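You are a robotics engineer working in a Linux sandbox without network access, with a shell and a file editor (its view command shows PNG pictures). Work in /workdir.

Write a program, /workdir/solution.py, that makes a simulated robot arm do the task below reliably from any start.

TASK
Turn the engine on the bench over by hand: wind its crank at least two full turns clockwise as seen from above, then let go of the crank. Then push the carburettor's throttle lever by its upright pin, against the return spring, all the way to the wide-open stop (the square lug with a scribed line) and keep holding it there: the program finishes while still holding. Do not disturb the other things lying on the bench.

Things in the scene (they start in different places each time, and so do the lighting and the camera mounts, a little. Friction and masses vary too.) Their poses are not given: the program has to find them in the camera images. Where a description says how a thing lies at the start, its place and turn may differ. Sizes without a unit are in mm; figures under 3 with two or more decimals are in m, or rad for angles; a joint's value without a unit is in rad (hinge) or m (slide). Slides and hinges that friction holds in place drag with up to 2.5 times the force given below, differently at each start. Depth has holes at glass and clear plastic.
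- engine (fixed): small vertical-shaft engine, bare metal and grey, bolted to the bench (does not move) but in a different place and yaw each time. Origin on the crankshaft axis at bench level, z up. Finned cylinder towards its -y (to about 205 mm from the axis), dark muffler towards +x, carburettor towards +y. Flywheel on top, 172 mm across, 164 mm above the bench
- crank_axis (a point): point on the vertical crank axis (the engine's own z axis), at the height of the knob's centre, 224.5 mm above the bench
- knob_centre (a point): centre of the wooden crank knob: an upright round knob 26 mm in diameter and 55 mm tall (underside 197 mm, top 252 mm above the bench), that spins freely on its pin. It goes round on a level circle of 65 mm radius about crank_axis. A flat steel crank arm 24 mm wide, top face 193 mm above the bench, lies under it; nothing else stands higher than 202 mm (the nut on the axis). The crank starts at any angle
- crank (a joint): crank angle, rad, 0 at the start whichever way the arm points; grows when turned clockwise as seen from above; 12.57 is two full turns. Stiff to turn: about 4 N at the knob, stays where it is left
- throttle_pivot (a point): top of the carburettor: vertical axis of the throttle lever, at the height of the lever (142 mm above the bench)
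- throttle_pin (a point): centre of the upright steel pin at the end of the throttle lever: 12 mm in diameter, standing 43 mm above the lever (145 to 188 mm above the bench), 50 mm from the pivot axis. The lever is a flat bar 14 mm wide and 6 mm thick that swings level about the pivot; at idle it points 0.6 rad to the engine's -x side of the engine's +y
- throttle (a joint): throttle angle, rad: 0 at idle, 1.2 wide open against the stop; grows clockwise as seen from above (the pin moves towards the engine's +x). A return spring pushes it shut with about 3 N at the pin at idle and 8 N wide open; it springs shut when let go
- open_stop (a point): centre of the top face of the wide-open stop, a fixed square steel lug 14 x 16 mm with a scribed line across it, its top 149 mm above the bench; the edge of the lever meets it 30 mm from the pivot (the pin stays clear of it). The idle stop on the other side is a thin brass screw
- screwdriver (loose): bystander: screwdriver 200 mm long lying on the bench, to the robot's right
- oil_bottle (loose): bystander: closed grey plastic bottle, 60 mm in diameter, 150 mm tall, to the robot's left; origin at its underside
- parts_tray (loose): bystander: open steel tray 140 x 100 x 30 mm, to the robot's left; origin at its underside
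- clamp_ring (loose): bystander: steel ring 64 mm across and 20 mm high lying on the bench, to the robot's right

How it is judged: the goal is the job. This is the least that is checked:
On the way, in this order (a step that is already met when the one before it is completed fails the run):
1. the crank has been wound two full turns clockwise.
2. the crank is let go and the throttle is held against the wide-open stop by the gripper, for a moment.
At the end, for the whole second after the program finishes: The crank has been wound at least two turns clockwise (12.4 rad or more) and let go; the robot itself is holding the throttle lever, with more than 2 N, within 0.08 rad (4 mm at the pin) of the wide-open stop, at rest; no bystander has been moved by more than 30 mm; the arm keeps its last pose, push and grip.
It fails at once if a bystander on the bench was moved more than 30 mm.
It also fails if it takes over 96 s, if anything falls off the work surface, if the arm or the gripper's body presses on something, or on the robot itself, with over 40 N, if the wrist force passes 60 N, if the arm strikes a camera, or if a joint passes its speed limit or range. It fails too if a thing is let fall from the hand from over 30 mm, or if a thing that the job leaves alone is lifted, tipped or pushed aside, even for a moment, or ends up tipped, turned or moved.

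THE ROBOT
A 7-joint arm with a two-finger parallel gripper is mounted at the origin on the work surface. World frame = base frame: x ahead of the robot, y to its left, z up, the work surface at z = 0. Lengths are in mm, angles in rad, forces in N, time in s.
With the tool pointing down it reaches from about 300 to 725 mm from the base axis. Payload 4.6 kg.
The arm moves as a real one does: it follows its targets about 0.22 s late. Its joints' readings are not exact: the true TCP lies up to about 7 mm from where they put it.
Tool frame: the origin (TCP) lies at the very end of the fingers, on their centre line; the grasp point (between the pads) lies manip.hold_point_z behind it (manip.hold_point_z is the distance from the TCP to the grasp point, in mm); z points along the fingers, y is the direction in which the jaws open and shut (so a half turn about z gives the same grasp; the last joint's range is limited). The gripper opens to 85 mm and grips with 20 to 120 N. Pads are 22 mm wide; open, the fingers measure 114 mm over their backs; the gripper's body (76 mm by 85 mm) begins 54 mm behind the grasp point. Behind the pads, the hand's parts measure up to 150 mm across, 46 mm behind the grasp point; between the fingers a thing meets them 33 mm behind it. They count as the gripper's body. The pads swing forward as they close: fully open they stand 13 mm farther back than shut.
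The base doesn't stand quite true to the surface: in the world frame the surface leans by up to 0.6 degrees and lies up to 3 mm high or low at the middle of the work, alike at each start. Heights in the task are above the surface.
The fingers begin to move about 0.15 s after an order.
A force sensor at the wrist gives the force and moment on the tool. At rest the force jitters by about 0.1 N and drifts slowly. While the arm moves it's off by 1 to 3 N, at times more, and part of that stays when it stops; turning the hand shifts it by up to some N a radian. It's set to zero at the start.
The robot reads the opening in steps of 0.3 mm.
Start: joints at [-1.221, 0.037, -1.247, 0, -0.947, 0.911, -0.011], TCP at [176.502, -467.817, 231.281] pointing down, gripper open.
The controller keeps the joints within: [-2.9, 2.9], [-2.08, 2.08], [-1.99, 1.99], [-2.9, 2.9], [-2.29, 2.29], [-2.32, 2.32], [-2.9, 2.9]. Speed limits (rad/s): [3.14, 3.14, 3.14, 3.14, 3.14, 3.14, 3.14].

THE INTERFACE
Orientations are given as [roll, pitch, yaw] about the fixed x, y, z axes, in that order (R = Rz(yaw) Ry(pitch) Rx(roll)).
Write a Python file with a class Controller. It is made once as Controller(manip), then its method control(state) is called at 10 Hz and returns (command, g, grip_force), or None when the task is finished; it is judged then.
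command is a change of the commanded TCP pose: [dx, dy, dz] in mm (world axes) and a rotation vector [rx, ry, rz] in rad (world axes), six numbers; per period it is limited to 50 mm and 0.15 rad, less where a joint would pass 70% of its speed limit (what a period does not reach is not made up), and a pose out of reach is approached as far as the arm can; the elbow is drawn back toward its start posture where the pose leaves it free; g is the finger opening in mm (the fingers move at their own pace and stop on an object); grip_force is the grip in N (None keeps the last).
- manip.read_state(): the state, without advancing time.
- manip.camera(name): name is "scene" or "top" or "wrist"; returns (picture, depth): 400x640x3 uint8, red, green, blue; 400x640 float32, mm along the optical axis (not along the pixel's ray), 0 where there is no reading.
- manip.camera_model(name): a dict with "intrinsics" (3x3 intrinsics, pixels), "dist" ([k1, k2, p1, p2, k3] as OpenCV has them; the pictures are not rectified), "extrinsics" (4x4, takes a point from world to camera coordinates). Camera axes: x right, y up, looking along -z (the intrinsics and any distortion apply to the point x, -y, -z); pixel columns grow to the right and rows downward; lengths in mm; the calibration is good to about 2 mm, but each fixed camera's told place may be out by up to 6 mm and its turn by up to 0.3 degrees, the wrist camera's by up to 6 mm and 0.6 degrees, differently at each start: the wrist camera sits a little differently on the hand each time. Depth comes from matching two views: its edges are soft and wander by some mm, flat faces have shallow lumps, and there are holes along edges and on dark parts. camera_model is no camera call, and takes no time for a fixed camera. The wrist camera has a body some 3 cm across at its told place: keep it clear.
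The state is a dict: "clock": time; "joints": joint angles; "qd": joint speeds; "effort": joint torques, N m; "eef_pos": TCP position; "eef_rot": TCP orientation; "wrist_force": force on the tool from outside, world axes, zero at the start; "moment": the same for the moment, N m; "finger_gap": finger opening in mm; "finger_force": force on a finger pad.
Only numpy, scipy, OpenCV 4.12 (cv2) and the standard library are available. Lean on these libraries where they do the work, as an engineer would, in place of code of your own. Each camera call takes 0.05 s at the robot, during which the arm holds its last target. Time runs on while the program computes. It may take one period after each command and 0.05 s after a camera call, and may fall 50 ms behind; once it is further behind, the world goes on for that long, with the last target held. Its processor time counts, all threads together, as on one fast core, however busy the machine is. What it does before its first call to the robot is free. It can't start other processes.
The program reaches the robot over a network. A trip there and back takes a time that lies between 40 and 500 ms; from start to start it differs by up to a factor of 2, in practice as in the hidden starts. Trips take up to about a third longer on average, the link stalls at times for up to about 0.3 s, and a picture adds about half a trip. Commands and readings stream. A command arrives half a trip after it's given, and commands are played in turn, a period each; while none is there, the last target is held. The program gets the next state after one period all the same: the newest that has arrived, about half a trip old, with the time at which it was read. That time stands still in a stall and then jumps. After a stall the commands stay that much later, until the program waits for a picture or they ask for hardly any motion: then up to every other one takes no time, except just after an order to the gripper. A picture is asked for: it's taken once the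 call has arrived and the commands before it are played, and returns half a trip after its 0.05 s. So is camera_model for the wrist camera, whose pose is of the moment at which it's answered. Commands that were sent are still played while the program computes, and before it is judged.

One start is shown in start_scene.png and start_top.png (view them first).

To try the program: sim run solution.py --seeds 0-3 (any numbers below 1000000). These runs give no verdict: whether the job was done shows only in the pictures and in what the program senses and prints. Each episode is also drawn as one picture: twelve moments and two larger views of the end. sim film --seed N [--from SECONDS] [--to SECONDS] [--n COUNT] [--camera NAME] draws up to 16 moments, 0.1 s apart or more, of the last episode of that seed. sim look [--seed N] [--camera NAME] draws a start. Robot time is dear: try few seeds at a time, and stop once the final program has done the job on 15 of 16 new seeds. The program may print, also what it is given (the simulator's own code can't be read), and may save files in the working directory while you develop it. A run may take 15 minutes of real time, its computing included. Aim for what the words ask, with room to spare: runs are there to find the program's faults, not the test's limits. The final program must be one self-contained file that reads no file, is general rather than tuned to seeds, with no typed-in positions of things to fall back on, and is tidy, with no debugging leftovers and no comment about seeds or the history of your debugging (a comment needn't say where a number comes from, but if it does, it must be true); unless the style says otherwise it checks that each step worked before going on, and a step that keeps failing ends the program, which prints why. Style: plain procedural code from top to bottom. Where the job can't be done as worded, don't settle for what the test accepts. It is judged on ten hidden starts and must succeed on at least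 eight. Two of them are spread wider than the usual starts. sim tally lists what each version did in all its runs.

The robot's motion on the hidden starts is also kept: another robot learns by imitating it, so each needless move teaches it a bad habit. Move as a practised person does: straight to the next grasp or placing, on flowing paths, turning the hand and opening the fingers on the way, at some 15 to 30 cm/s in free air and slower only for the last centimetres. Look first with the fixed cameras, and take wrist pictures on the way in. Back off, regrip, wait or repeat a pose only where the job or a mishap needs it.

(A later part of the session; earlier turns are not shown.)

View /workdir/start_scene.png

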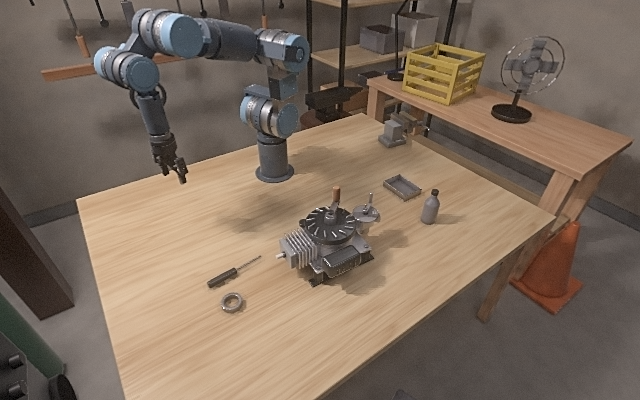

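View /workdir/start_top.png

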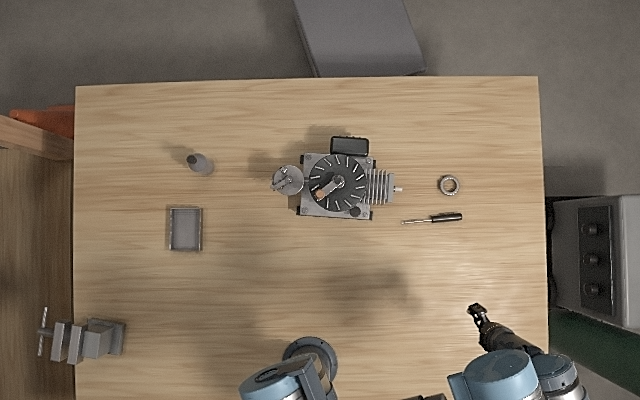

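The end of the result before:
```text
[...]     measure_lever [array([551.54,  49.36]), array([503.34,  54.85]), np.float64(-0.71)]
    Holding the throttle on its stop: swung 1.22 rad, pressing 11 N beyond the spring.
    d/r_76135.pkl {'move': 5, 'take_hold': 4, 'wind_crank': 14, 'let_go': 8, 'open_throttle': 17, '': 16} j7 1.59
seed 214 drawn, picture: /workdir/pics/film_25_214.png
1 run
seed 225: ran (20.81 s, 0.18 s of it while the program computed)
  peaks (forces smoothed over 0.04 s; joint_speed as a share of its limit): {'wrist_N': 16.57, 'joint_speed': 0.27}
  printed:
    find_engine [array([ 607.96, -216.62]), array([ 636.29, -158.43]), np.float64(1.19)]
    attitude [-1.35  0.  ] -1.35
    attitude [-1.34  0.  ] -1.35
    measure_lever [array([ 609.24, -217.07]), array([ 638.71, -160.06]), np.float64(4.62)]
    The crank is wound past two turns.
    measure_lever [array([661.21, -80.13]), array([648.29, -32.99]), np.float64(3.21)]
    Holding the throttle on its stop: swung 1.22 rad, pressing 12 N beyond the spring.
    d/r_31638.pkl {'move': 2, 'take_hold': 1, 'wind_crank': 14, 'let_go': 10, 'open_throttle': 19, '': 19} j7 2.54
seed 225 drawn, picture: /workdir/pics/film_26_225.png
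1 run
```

```bash
cd /workdir; (cat solution.py tail.py; echo "STRETCH_ROOM=718.0") > dev.py; sim run dev.py --seeds 225; cp $(ls -t pics/film_*_225.png|head -1) a.png
```

View /workdir/a.png

```text
seed 225: ran (20.91 s, 0.19 s of it while the program computed)
  peaks (forces smoothed over 0.04 s; joint_speed as a share of its limit): {'wrist_N': 19.83, 'joint_speed': 0.3}
  printed:
    find_engine [array([ 607.96, -216.62]), array([ 636.29, -158.43]), np.float64(1.19)]
    attitude [0.01 0.18] -1.35
    attitude [0.02 0.16] 0.01
    measure_lever [array([ 609.  , -217.01]), array([ 639.78, -159.15]), np.float64(4.89)]
    The crank is wound past two turns.
    measure_lever [array([660.16, -80.39]), array([649.18, -32.23]), np.float64(3.65)]
    Holding the throttle on its stop: swung 1.21 rad, pressing 12 N beyond the spring.
    d/r_31638.pkl {'move': 3, 'take_hold': 3, 'wind_crank': 13, 'let_go': 9, 'open_throttle': 21, '': 20} j7 1.26
seed 225 drawn, picture: /workdir/pics/film_27_225.png
1 run
```

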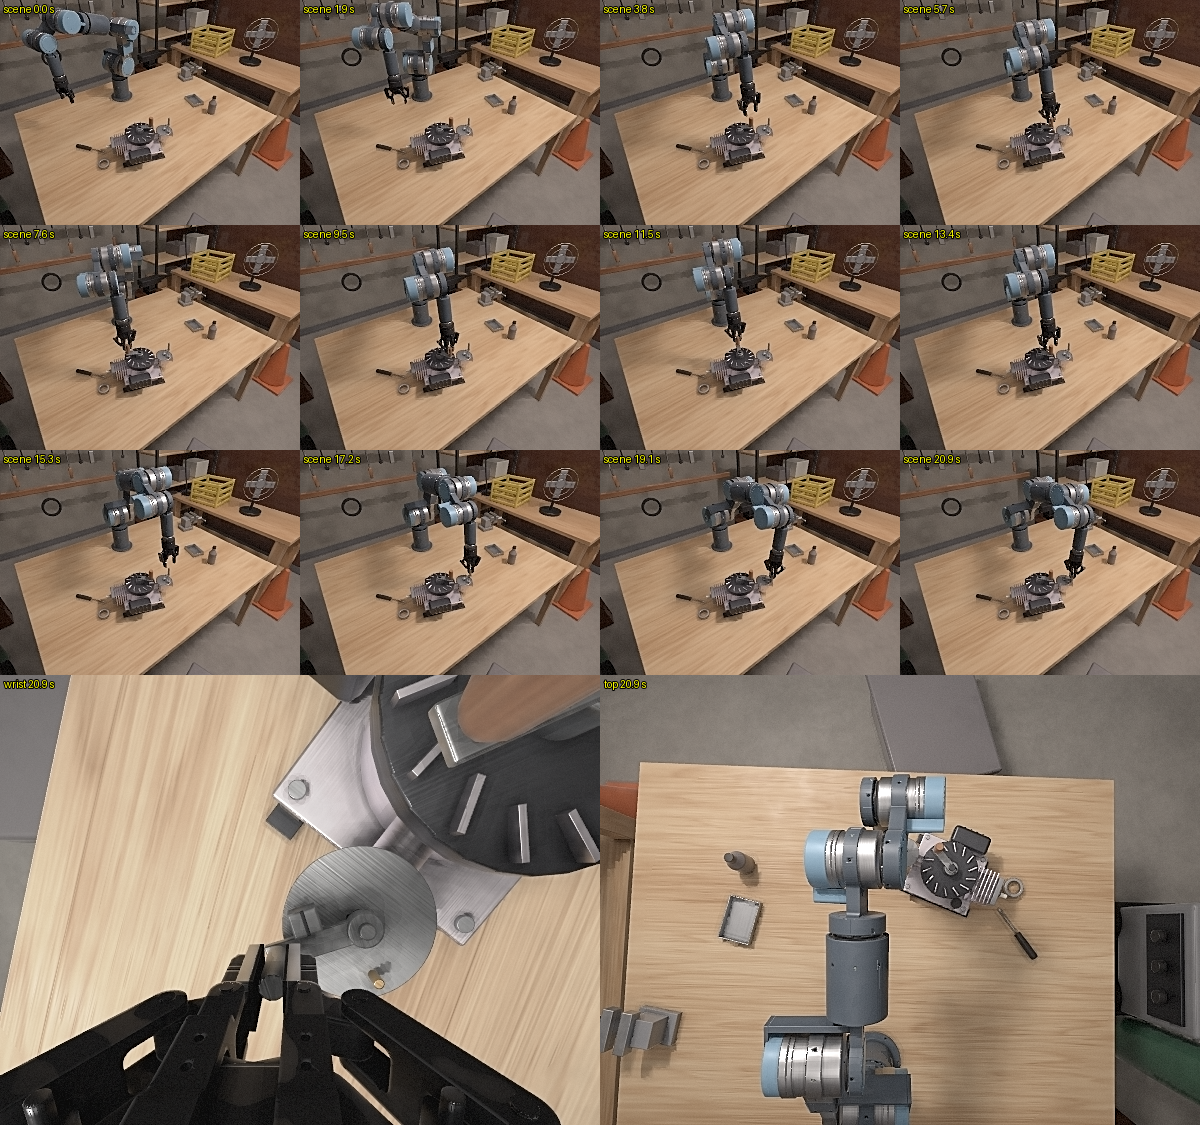

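```bash
cd /workdir; sim run solution.py --seeds 300-307 | grep -v -e drawn -e printed: | tee f1.txt; grep -q Stopped f1.txt || sim run solution.py --seeds 308-315 | grep -v -e drawn -e printed:
python3 - <<'E'
import cv2,glob,numpy as np
F=[cv2.imread(f) for s in range(300,316) for f in glob.glob(f'/workdir/pics/film_*_{s}.png')]; print(len(F))
F+=[F[0]*0]*(-len(F)%4)
g=lambda L,n:np.vstack([np.hstack(L[i:i+n]) for i in range(0,len(L),n)])
cv2.imwrite('/workdir/a.png',g([f[740:1060,80:500] for f in F],4))
cv2.imwrite('/workdir/b.png',g([np.hstack([f[450:675,900:1200],cv2.absdiff(f[:225,:300],f[450:675,900:1200]).clip(0,85)*3]) for f in F],4))
E
```

View /workdir/a.png

View /workdir/b.png

```text
seed 300: ran (20.58 s, 0.22 s of it while the program computed)
  peaks (forces smoothed over 0.04 s; joint_speed as a share of its limit): {'wrist_N': 15.89, 'joint_speed': 0.28}
    The crank is wound past two turns.
    Holding the throttle on its stop: swung 1.21 rad, pressing 11 N beyond the spring.
seed 301: ran (20.21 s, 0.19 s of it while the program computed)
  peaks (forces smoothed over 0.04 s; joint_speed as a share of its limit): {'wrist_N': 18.91, 'joint_speed': 0.3}
    The crank is wound past two turns.
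    Holding the throttle on its stop: swung 1.22 rad, pressing 14 N beyond the spring.
seed 302: ran (19.92 s, 0.21 s of it while the program computed)
  peaks (forces smoothed over 0.04 s; joint_speed as a share of its limit): {'wrist_N': 17.22, 'joint_speed': 0.29}
    The crank is wound past two turns.
    Holding the throttle on its stop: swung 1.22 rad, pressing 11 N beyond the spring.
seed 303: ran (19.57 s, 0.2 s of it while the program computed)
  peaks (forces smoothed over 0.04 s; joint_speed as a share of its limit): {'wrist_N': 18.84, 'joint_speed': 0.26}
    The crank is wound past two turns.
    Holding the throttle on its stop: swung 1.21 rad, pressing 12 N beyond the spring.
seed 304: ran (20.6 s, 0.17 s of it while the program computed)
  peaks (forces smoothed over 0.04 s; joint_speed as a share of its limit): {'wrist_N': 20.0, 'joint_speed': 0.27}
    The crank is wound past two turns.
    Holding the throttle on its stop: swung 1.22 rad, pressing 13 N beyond the spring.
seed 305: ran (20.77 s, 0.19 s of it while the program computed)
  peaks (forces smoothed over 0.04 s; joint_speed as a share of its limit): {'wrist_N': 17.86, 'joint_speed': 0.29}
    The crank is wound past two turns.
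    Holding the throttle on its stop: swung 1.22 rad, pressing 12 N beyond the spring.
seed 306: ran (20.39 s, 0.19 s of it while the program computed)
  peaks (forces smoothed over 0.04 s; joint_speed as a share of its limit): {'wrist_N': 16.9, 'joint_speed': 0.29}
    The crank is wound past two turns.
    Holding the throttle on its stop: swung 1.22 rad, pressing 11 N beyond the spring.
seed 307: ran (20.12 s, 0.21 s of it while the program computed)
  peaks (forces smoothed over 0.04 s; joint_speed as a share of its limit): {'wrist_N': 22.26, 'joint_speed': 0.28}
    The crank is wound past two turns.
    Holding the throttle on its stop: swung 1.22 rad, pressing 12 N beyond the spring.
8 run
seed 308: ran (20.36 s, 0.2 s of it while the program computed)
  peaks (forces smoothed over 0.04 s; joint_speed as a share of its limit): {'wrist_N': 20.9, 'joint_speed': 0.27}
    The crank is wound past two turns.
    Holding the throttle on its stop: swung 1.22 rad, pressing 12 N beyond the spring.
seed 309: ran (20.26 s, 0.2 s of it while the program computed)
  peaks (forces smoothed over 0.04 s; joint_speed as a share of its limit): {'wrist_N': 17.29, 'joint_speed': 0.27}
    The crank is wound past two turns.
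    Holding the throttle on its stop: swung 1.22 rad, pressing 12 N beyond the spring.
seed 310: ran (20.74 s, 0.2 s of it while the program computed)
  peaks (forces smoothed over 0.04 s; joint_speed as a share of its limit): {'wrist_N': 18.84, 'joint_speed': 0.28}
    The crank is wound past two turns.
    Holding the throttle on its stop: swung 1.21 rad, pressing 13 N beyond the spring.
seed 311: ran (19.66 s, 0.21 s of it while the program computed)
  peaks (forces smoothed over 0.04 s; joint_speed as a share of its limit): {'wrist_N': 18.29, 'joint_speed': 0.29}
    The crank is wound past two turns.
    Holding the throttle on its stop: swung 1.21 rad, pressing 11 N beyond the spring.
seed 312: ran (20.12 s, 0.21 s of it while the program computed)
  peaks (forces smoothed over 0.04 s; joint_speed as a share of its limit): {'wrist_N': 17.15, 'joint_speed': 0.26}
    The crank is wound past two turns.
    Holding the throttle on its stop: swung 1.20 rad, pressing 10 N beyond the spring.
seed 313: ran (20.27 s, 0.18 s of it while the program computed)
  peaks (forces smoothed over 0.04 s; joint_speed as a share of its limit): {'wrist_N': 16.62, 'joint_speed': 0.28}
    The crank is wound past two turns.
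    Holding the throttle on its stop: swung 1.22 rad, pressing 10 N beyond the spring.
seed 314: ran (20.64 s, 0.2 s of it while the program computed)
  peaks (forces smoothed over 0.04 s; joint_speed as a share of its limit): {'wrist_N': 17.01, 'joint_speed': 0.28}
    The crank is wound past two turns.
    Holding the throttle on its stop: swung 1.22 rad, pressing 11 N beyond the spring.
seed 315: ran (21.02 s, 0.18 s of it while the program computed)
  peaks (forces smoothed over 0.04 s; joint_speed as a share of its limit): {'wrist_N': 18.09, 'joint_speed': 0.28}
    The crank is wound past two turns.
    Holding the throttle on its stop: swung 1.23 rad, pressing 14 N beyond the spring.
8 run
16
```

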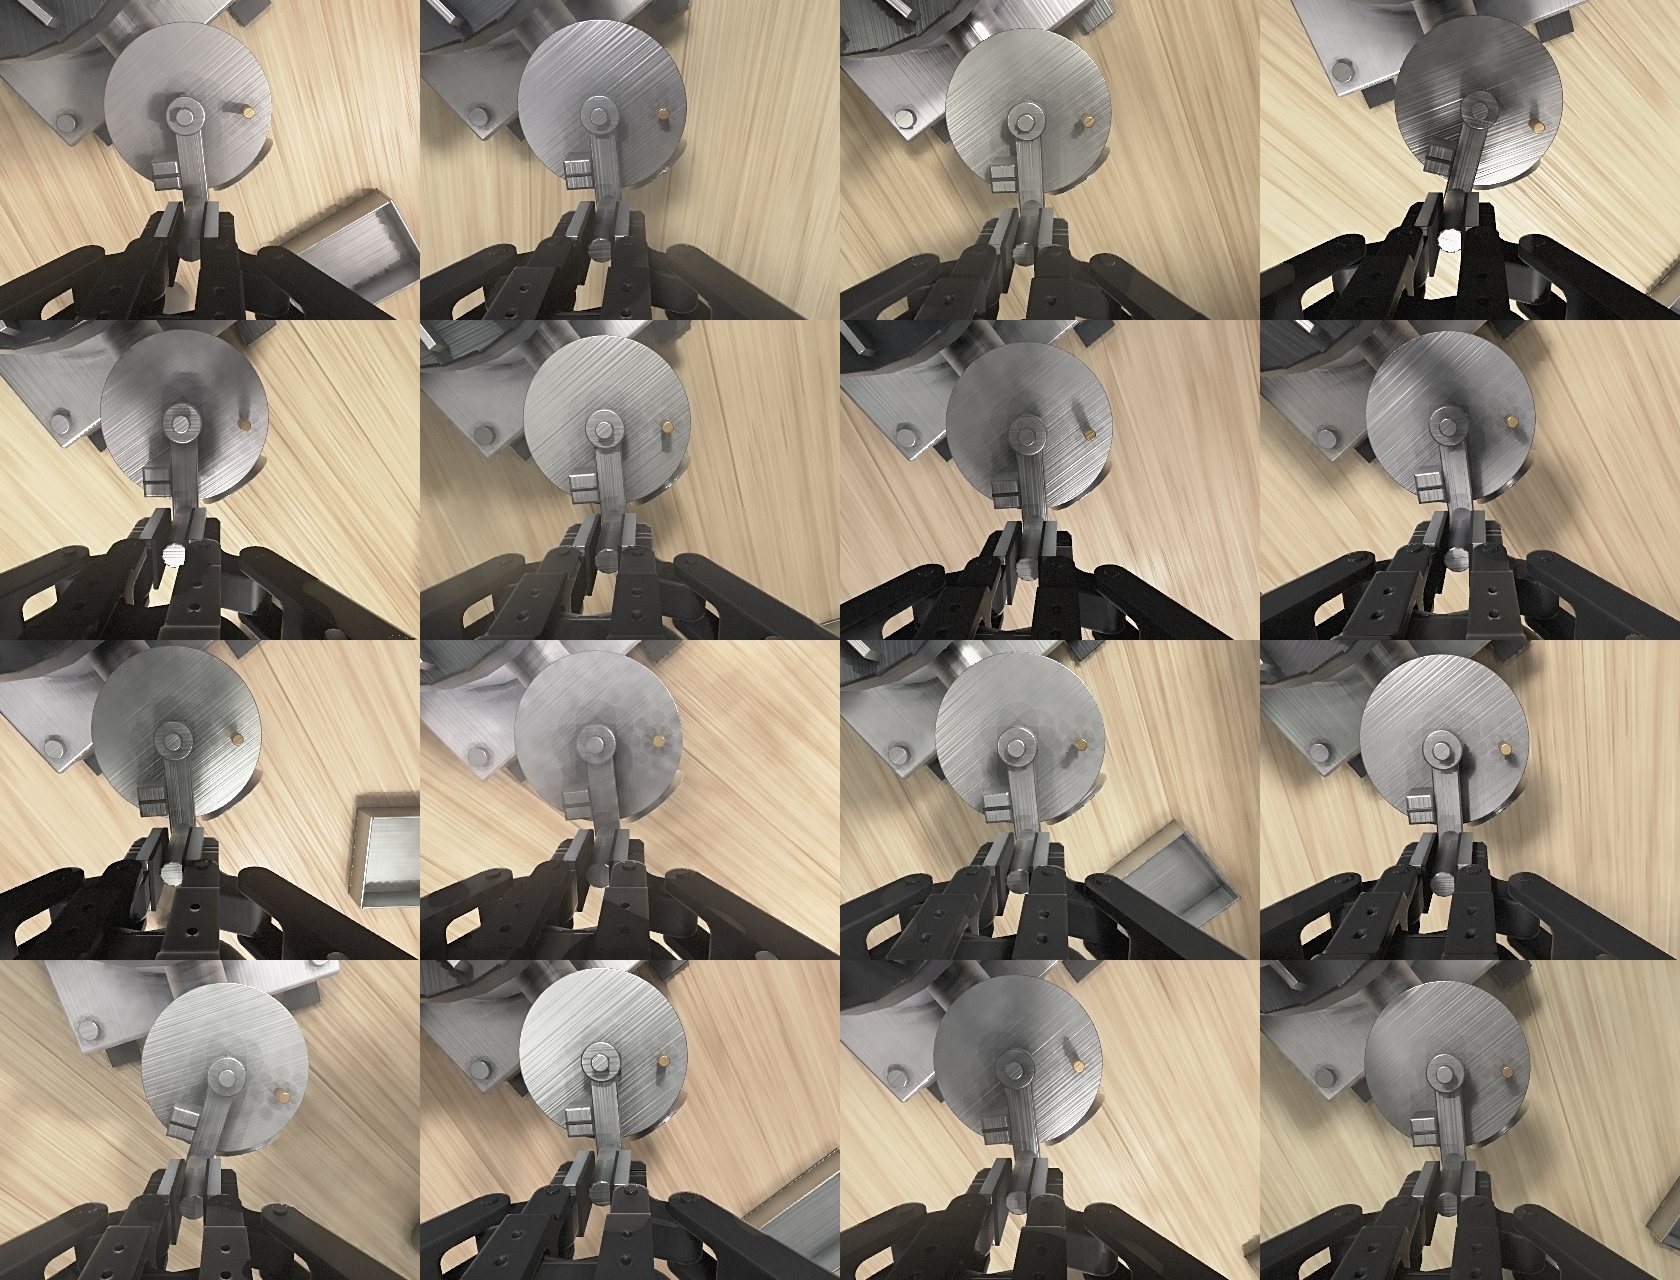

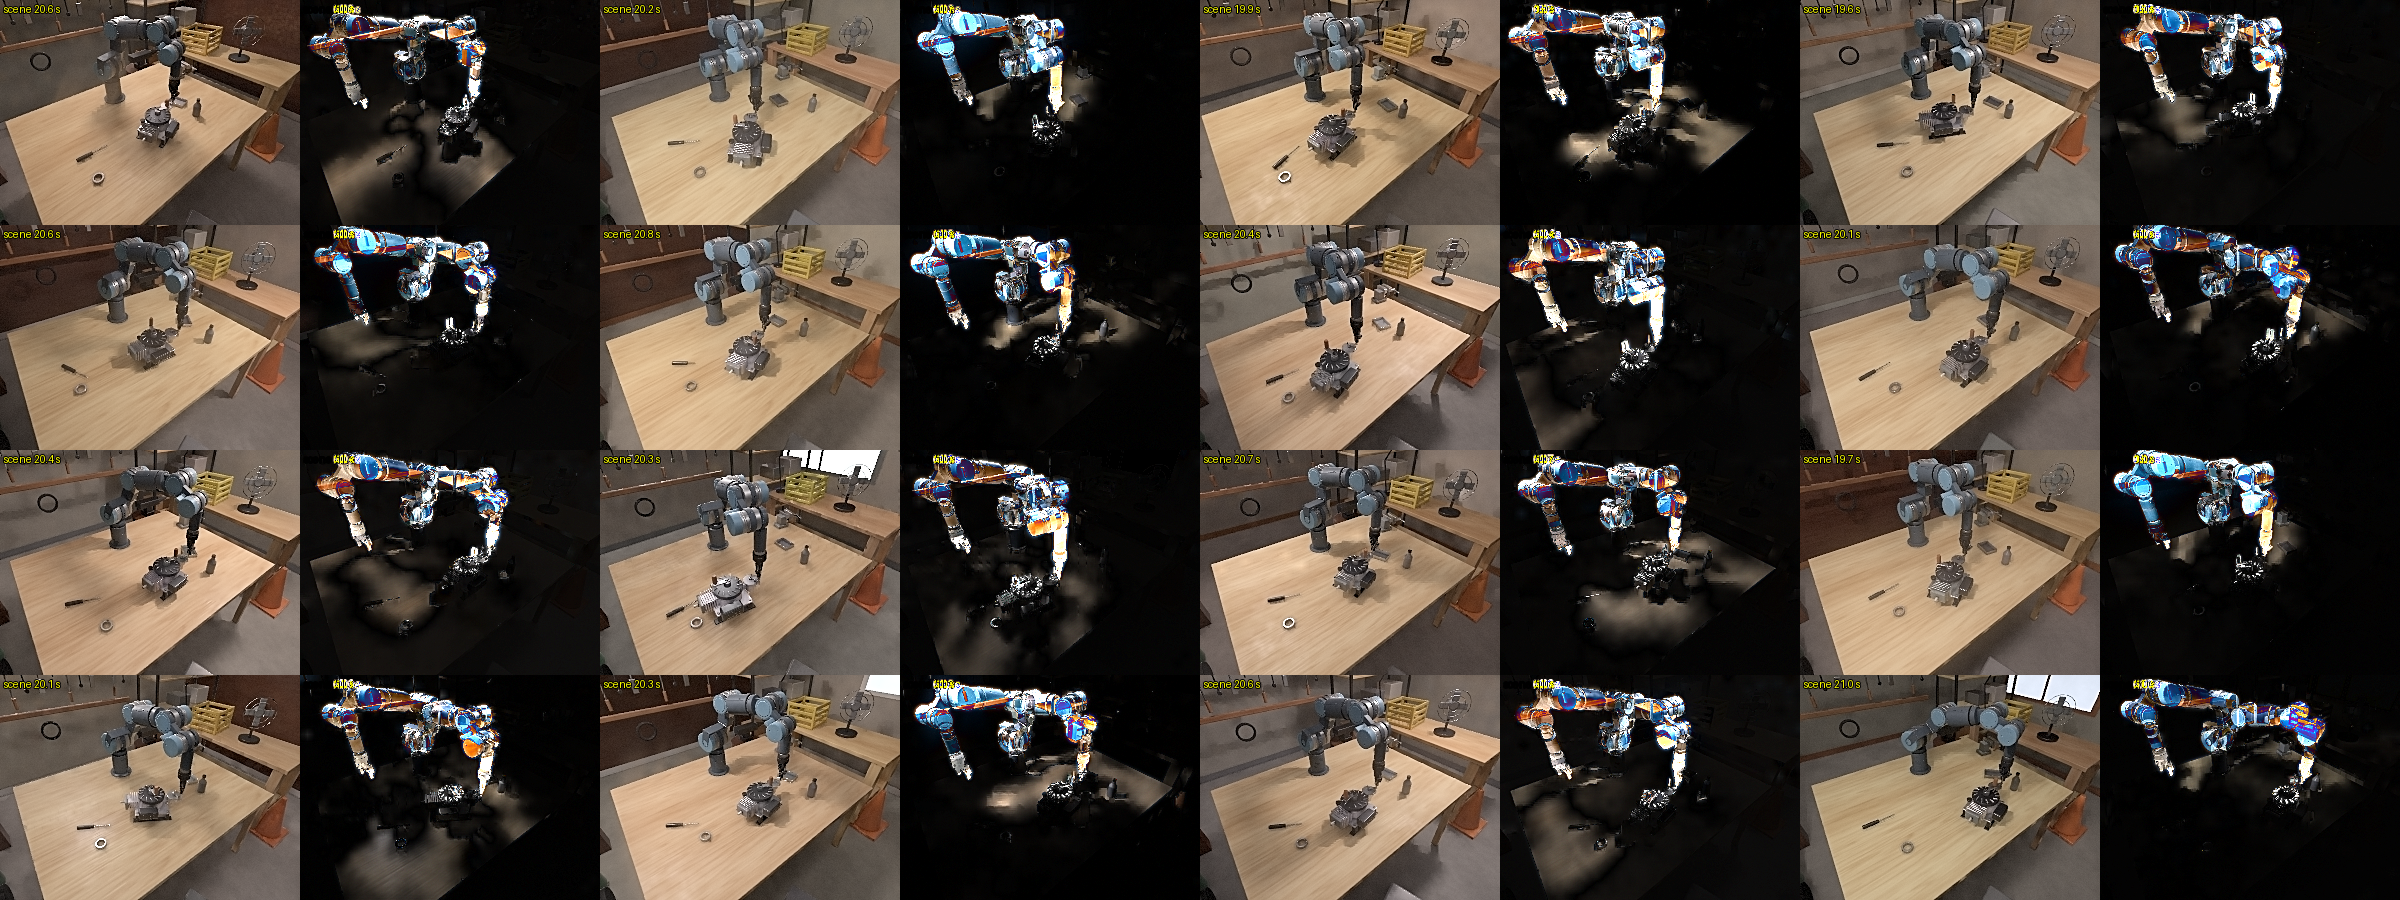

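```bash
cd /workdir; sim tally; rm -rf d probe?.py v.py v?.py u.py off.py show.py tail.py dev.py a.png b.png w.png f1.txt looks.txt __pycache__; ls; sed -n '1,45p;/^def run/,$p' solution.py
```

```text
version 1, probe0.py: 4 runs, on seeds 0-3; peak wrist force 0 N, highest fall 0 mm, largest shift of a thing to be left alone 0 mm
version 2, probe1.py: 3 runs, on seeds 0-2; peak wrist force 1 N, highest fall 0 mm, largest shift of a thing to be left alone 0 mm
version 3, dev.py: 1 runs, on seeds 0; peak wrist force 33 N, highest fall 0 mm, largest shift of a thing to be left alone 0 mm
version 4, dev.py: 4 runs, on seeds 1-3,107; peak wrist force 33 N, highest fall 0 mm, largest shift of a thing to be left alone 0 mm
version 5, solution.py: 10 runs, on seeds 100-109; peak wrist force 33 N, highest fall 0 mm, largest shift of a thing to be left alone 0 mm
version 6, dev.py: 4 runs, on seeds 107,206,214,225; peak wrist force 23 N, highest fall 0 mm, largest shift of a thing to be left alone 0 mm
version 7, dev.py: 1 runs, on seeds 225; peak wrist force 20 N, highest fall 0 mm, largest shift of a thing to be left alone 0 mm
version 8, solution.py as it stands: 16 runs, on seeds 300-315; peak wrist force 22 N, highest fall 0 mm, largest shift of a thing to be left alone 0 mm
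pics
solution.py
start_scene.png
start_top.png
"""Wind the engine's crank two turns clockwise, then hold its throttle wide open.

The job is the generator `run` at the bottom: every `yield` is one control period.
Units are mm, rad, N and s. A pose is [x, y, z, yaw, lean]: x and y of the place where the pads
grip, z of the fingertips, and the hand's lean from straight down, about the axis of the jaws.
"""
from types import SimpleNamespace

import cv2
import numpy as np
from scipy import ndimage
from scipy.interpolate import BPoly
from scipy.optimize import least_squares
from scipy.spatial.transform import Rotation

# The engine. Heights are above the bench. The crank and the throttle each have an upright
# handle that swings about the centre of a level disc: the flywheel, the carburettor's top plate.
CRANK = SimpleNamespace(handle="knob", radius=65.0, diameter=26.0, top=252.0, grip_depth=34.0,
                        disc="flywheel", disc_radius=86.0, disc_band=(146.0, 172.0))
THROTTLE = SimpleNamespace(handle="throttle pin", radius=50.0, diameter=12.0, top=188.0, grip_depth=25.0,
                           disc="carburettor", disc_radius=47.0, disc_band=(123.0, 141.0))
PIVOT_DISTANCE = 146.0  # throttle pivot from the crank axis
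CYLINDER_BAND = (100.0, 130.0)
IDLE_ANGLE, THROTTLE_TRAVEL = 0.6, 1.2

# The robot.
PERIOD = 0.1
SERVO_LAG = 0.12  # the part of the arm's lateness that cuts corners
PAD_HALF_WIDTH = 11.0
PAD_CONTACT = 14.0  # middle of the contact with a handle, behind the fingertips
SHOULDER_HEIGHT, WRIST_TO_TIP = 295.0, 368.0
STRETCH_ROOM = 775.0  # shoulder to wrist; the arm is straight at 812
LAST_JOINT_ROOM = 2.5

# How the job is done.
FREE_SPEED, APPROACH_SPEED, TURN_SPEED, ACCELERATION = 280.0, 110.0, 1.2, 600.0
HOVER = 25.0  # fingertips above a handle's top for the wrist picture
OPENING, GRIP_FORCE = 60.0, 40.0
WIND_ANGLE = 4 * np.pi + 0.4
WIND_SPEED, THROTTLE_SPEED, SWING_ACCELERATION = 2.0, 0.9, 2.5
GIVE_RADIAL, GIVE_VERTICAL = 0.015, 0.008  # mm per N and period
CREEP_STEP = 0.008  # rad per period while feeling for the stop
STOP_FORCE = 6.0  # rise above the spring's force that shows the stop
BUMP_FORCE, BIND_FORCE = 20.0, 45.0

def run(arm):
    arm.pose = np.r_[arm.state["eef_pos"], arm.state["eef_rot"][2], 0]

    # Find the engine with a fixed camera.
    axis, knob, carburettor = first_good_look(
        find_engine, [(arm.manip, camera) for camera in ("top", "top", "scene")])
    idle = carburettor + IDLE_ANGLE
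    to_pivot = PIVOT_DISTANCE * direction(carburettor)
    to_pin = to_pivot + THROTTLE.radius * direction(idle)

    # The jaws best lie across the throttle lever; the round knob can be gripped the same way.
    at_pin = hand_attitude(THROTTLE, axis + to_pivot, idle, THROTTLE_TRAVEL, THROTTLE_TRAVEL, idle + np.pi)
    at_knob = hand_attitude(CRANK, axis, bearing(knob - axis), 2 * np.pi, 0, at_pin[0])

    # Go over the knob and grip it.
    height = CRANK.top + HOVER
    yield from move(arm, [np.r_[(arm.pose[:2] + 3 * knob) / 4, height + 30, at_knob],
                          np.r_[knob, height, at_knob]], FREE_SPEED)
    axis, knob, bench = yield from take_hold(arm, CRANK, axis, knob)

    # Wind the crank and let go of it.
    yield from wind_crank(arm, bearing(knob - axis))
    yield from let_go(arm, CRANK)

    # Rise off the knob, arc over to the throttle pin and grip it.
    pivot, pin = axis + to_pivot, axis + to_pin
    clear = np.r_[arm.pose[:2], bench + height + 10, at_knob]
    yield from move(arm, [clear, clear, np.r_[pin, clear[2], at_pin],
                          np.r_[pin, bench + THROTTLE.top + HOVER, at_pin]], FREE_SPEED)
    pivot, pin, _ = yield from take_hold(arm, THROTTLE, pivot, pin)

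    # Open the throttle and finish while holding it.
    yield from open_throttle(arm, bearing(pin - pivot))


class Controller:
    def __init__(self, manip):
        cv2.setNumThreads(1)
        self.arm = SimpleNamespace(manip=manip, state=None, pose=None, opening=OPENING, force_zero=np.zeros(3))
        self.job = run(self.arm)

    def control(self, state):
        self.arm.state = state
        try:
            return next(self.job, None)
        except StepFailed as failure:
            print(f"Stopped: {failure}.")
            return None
```

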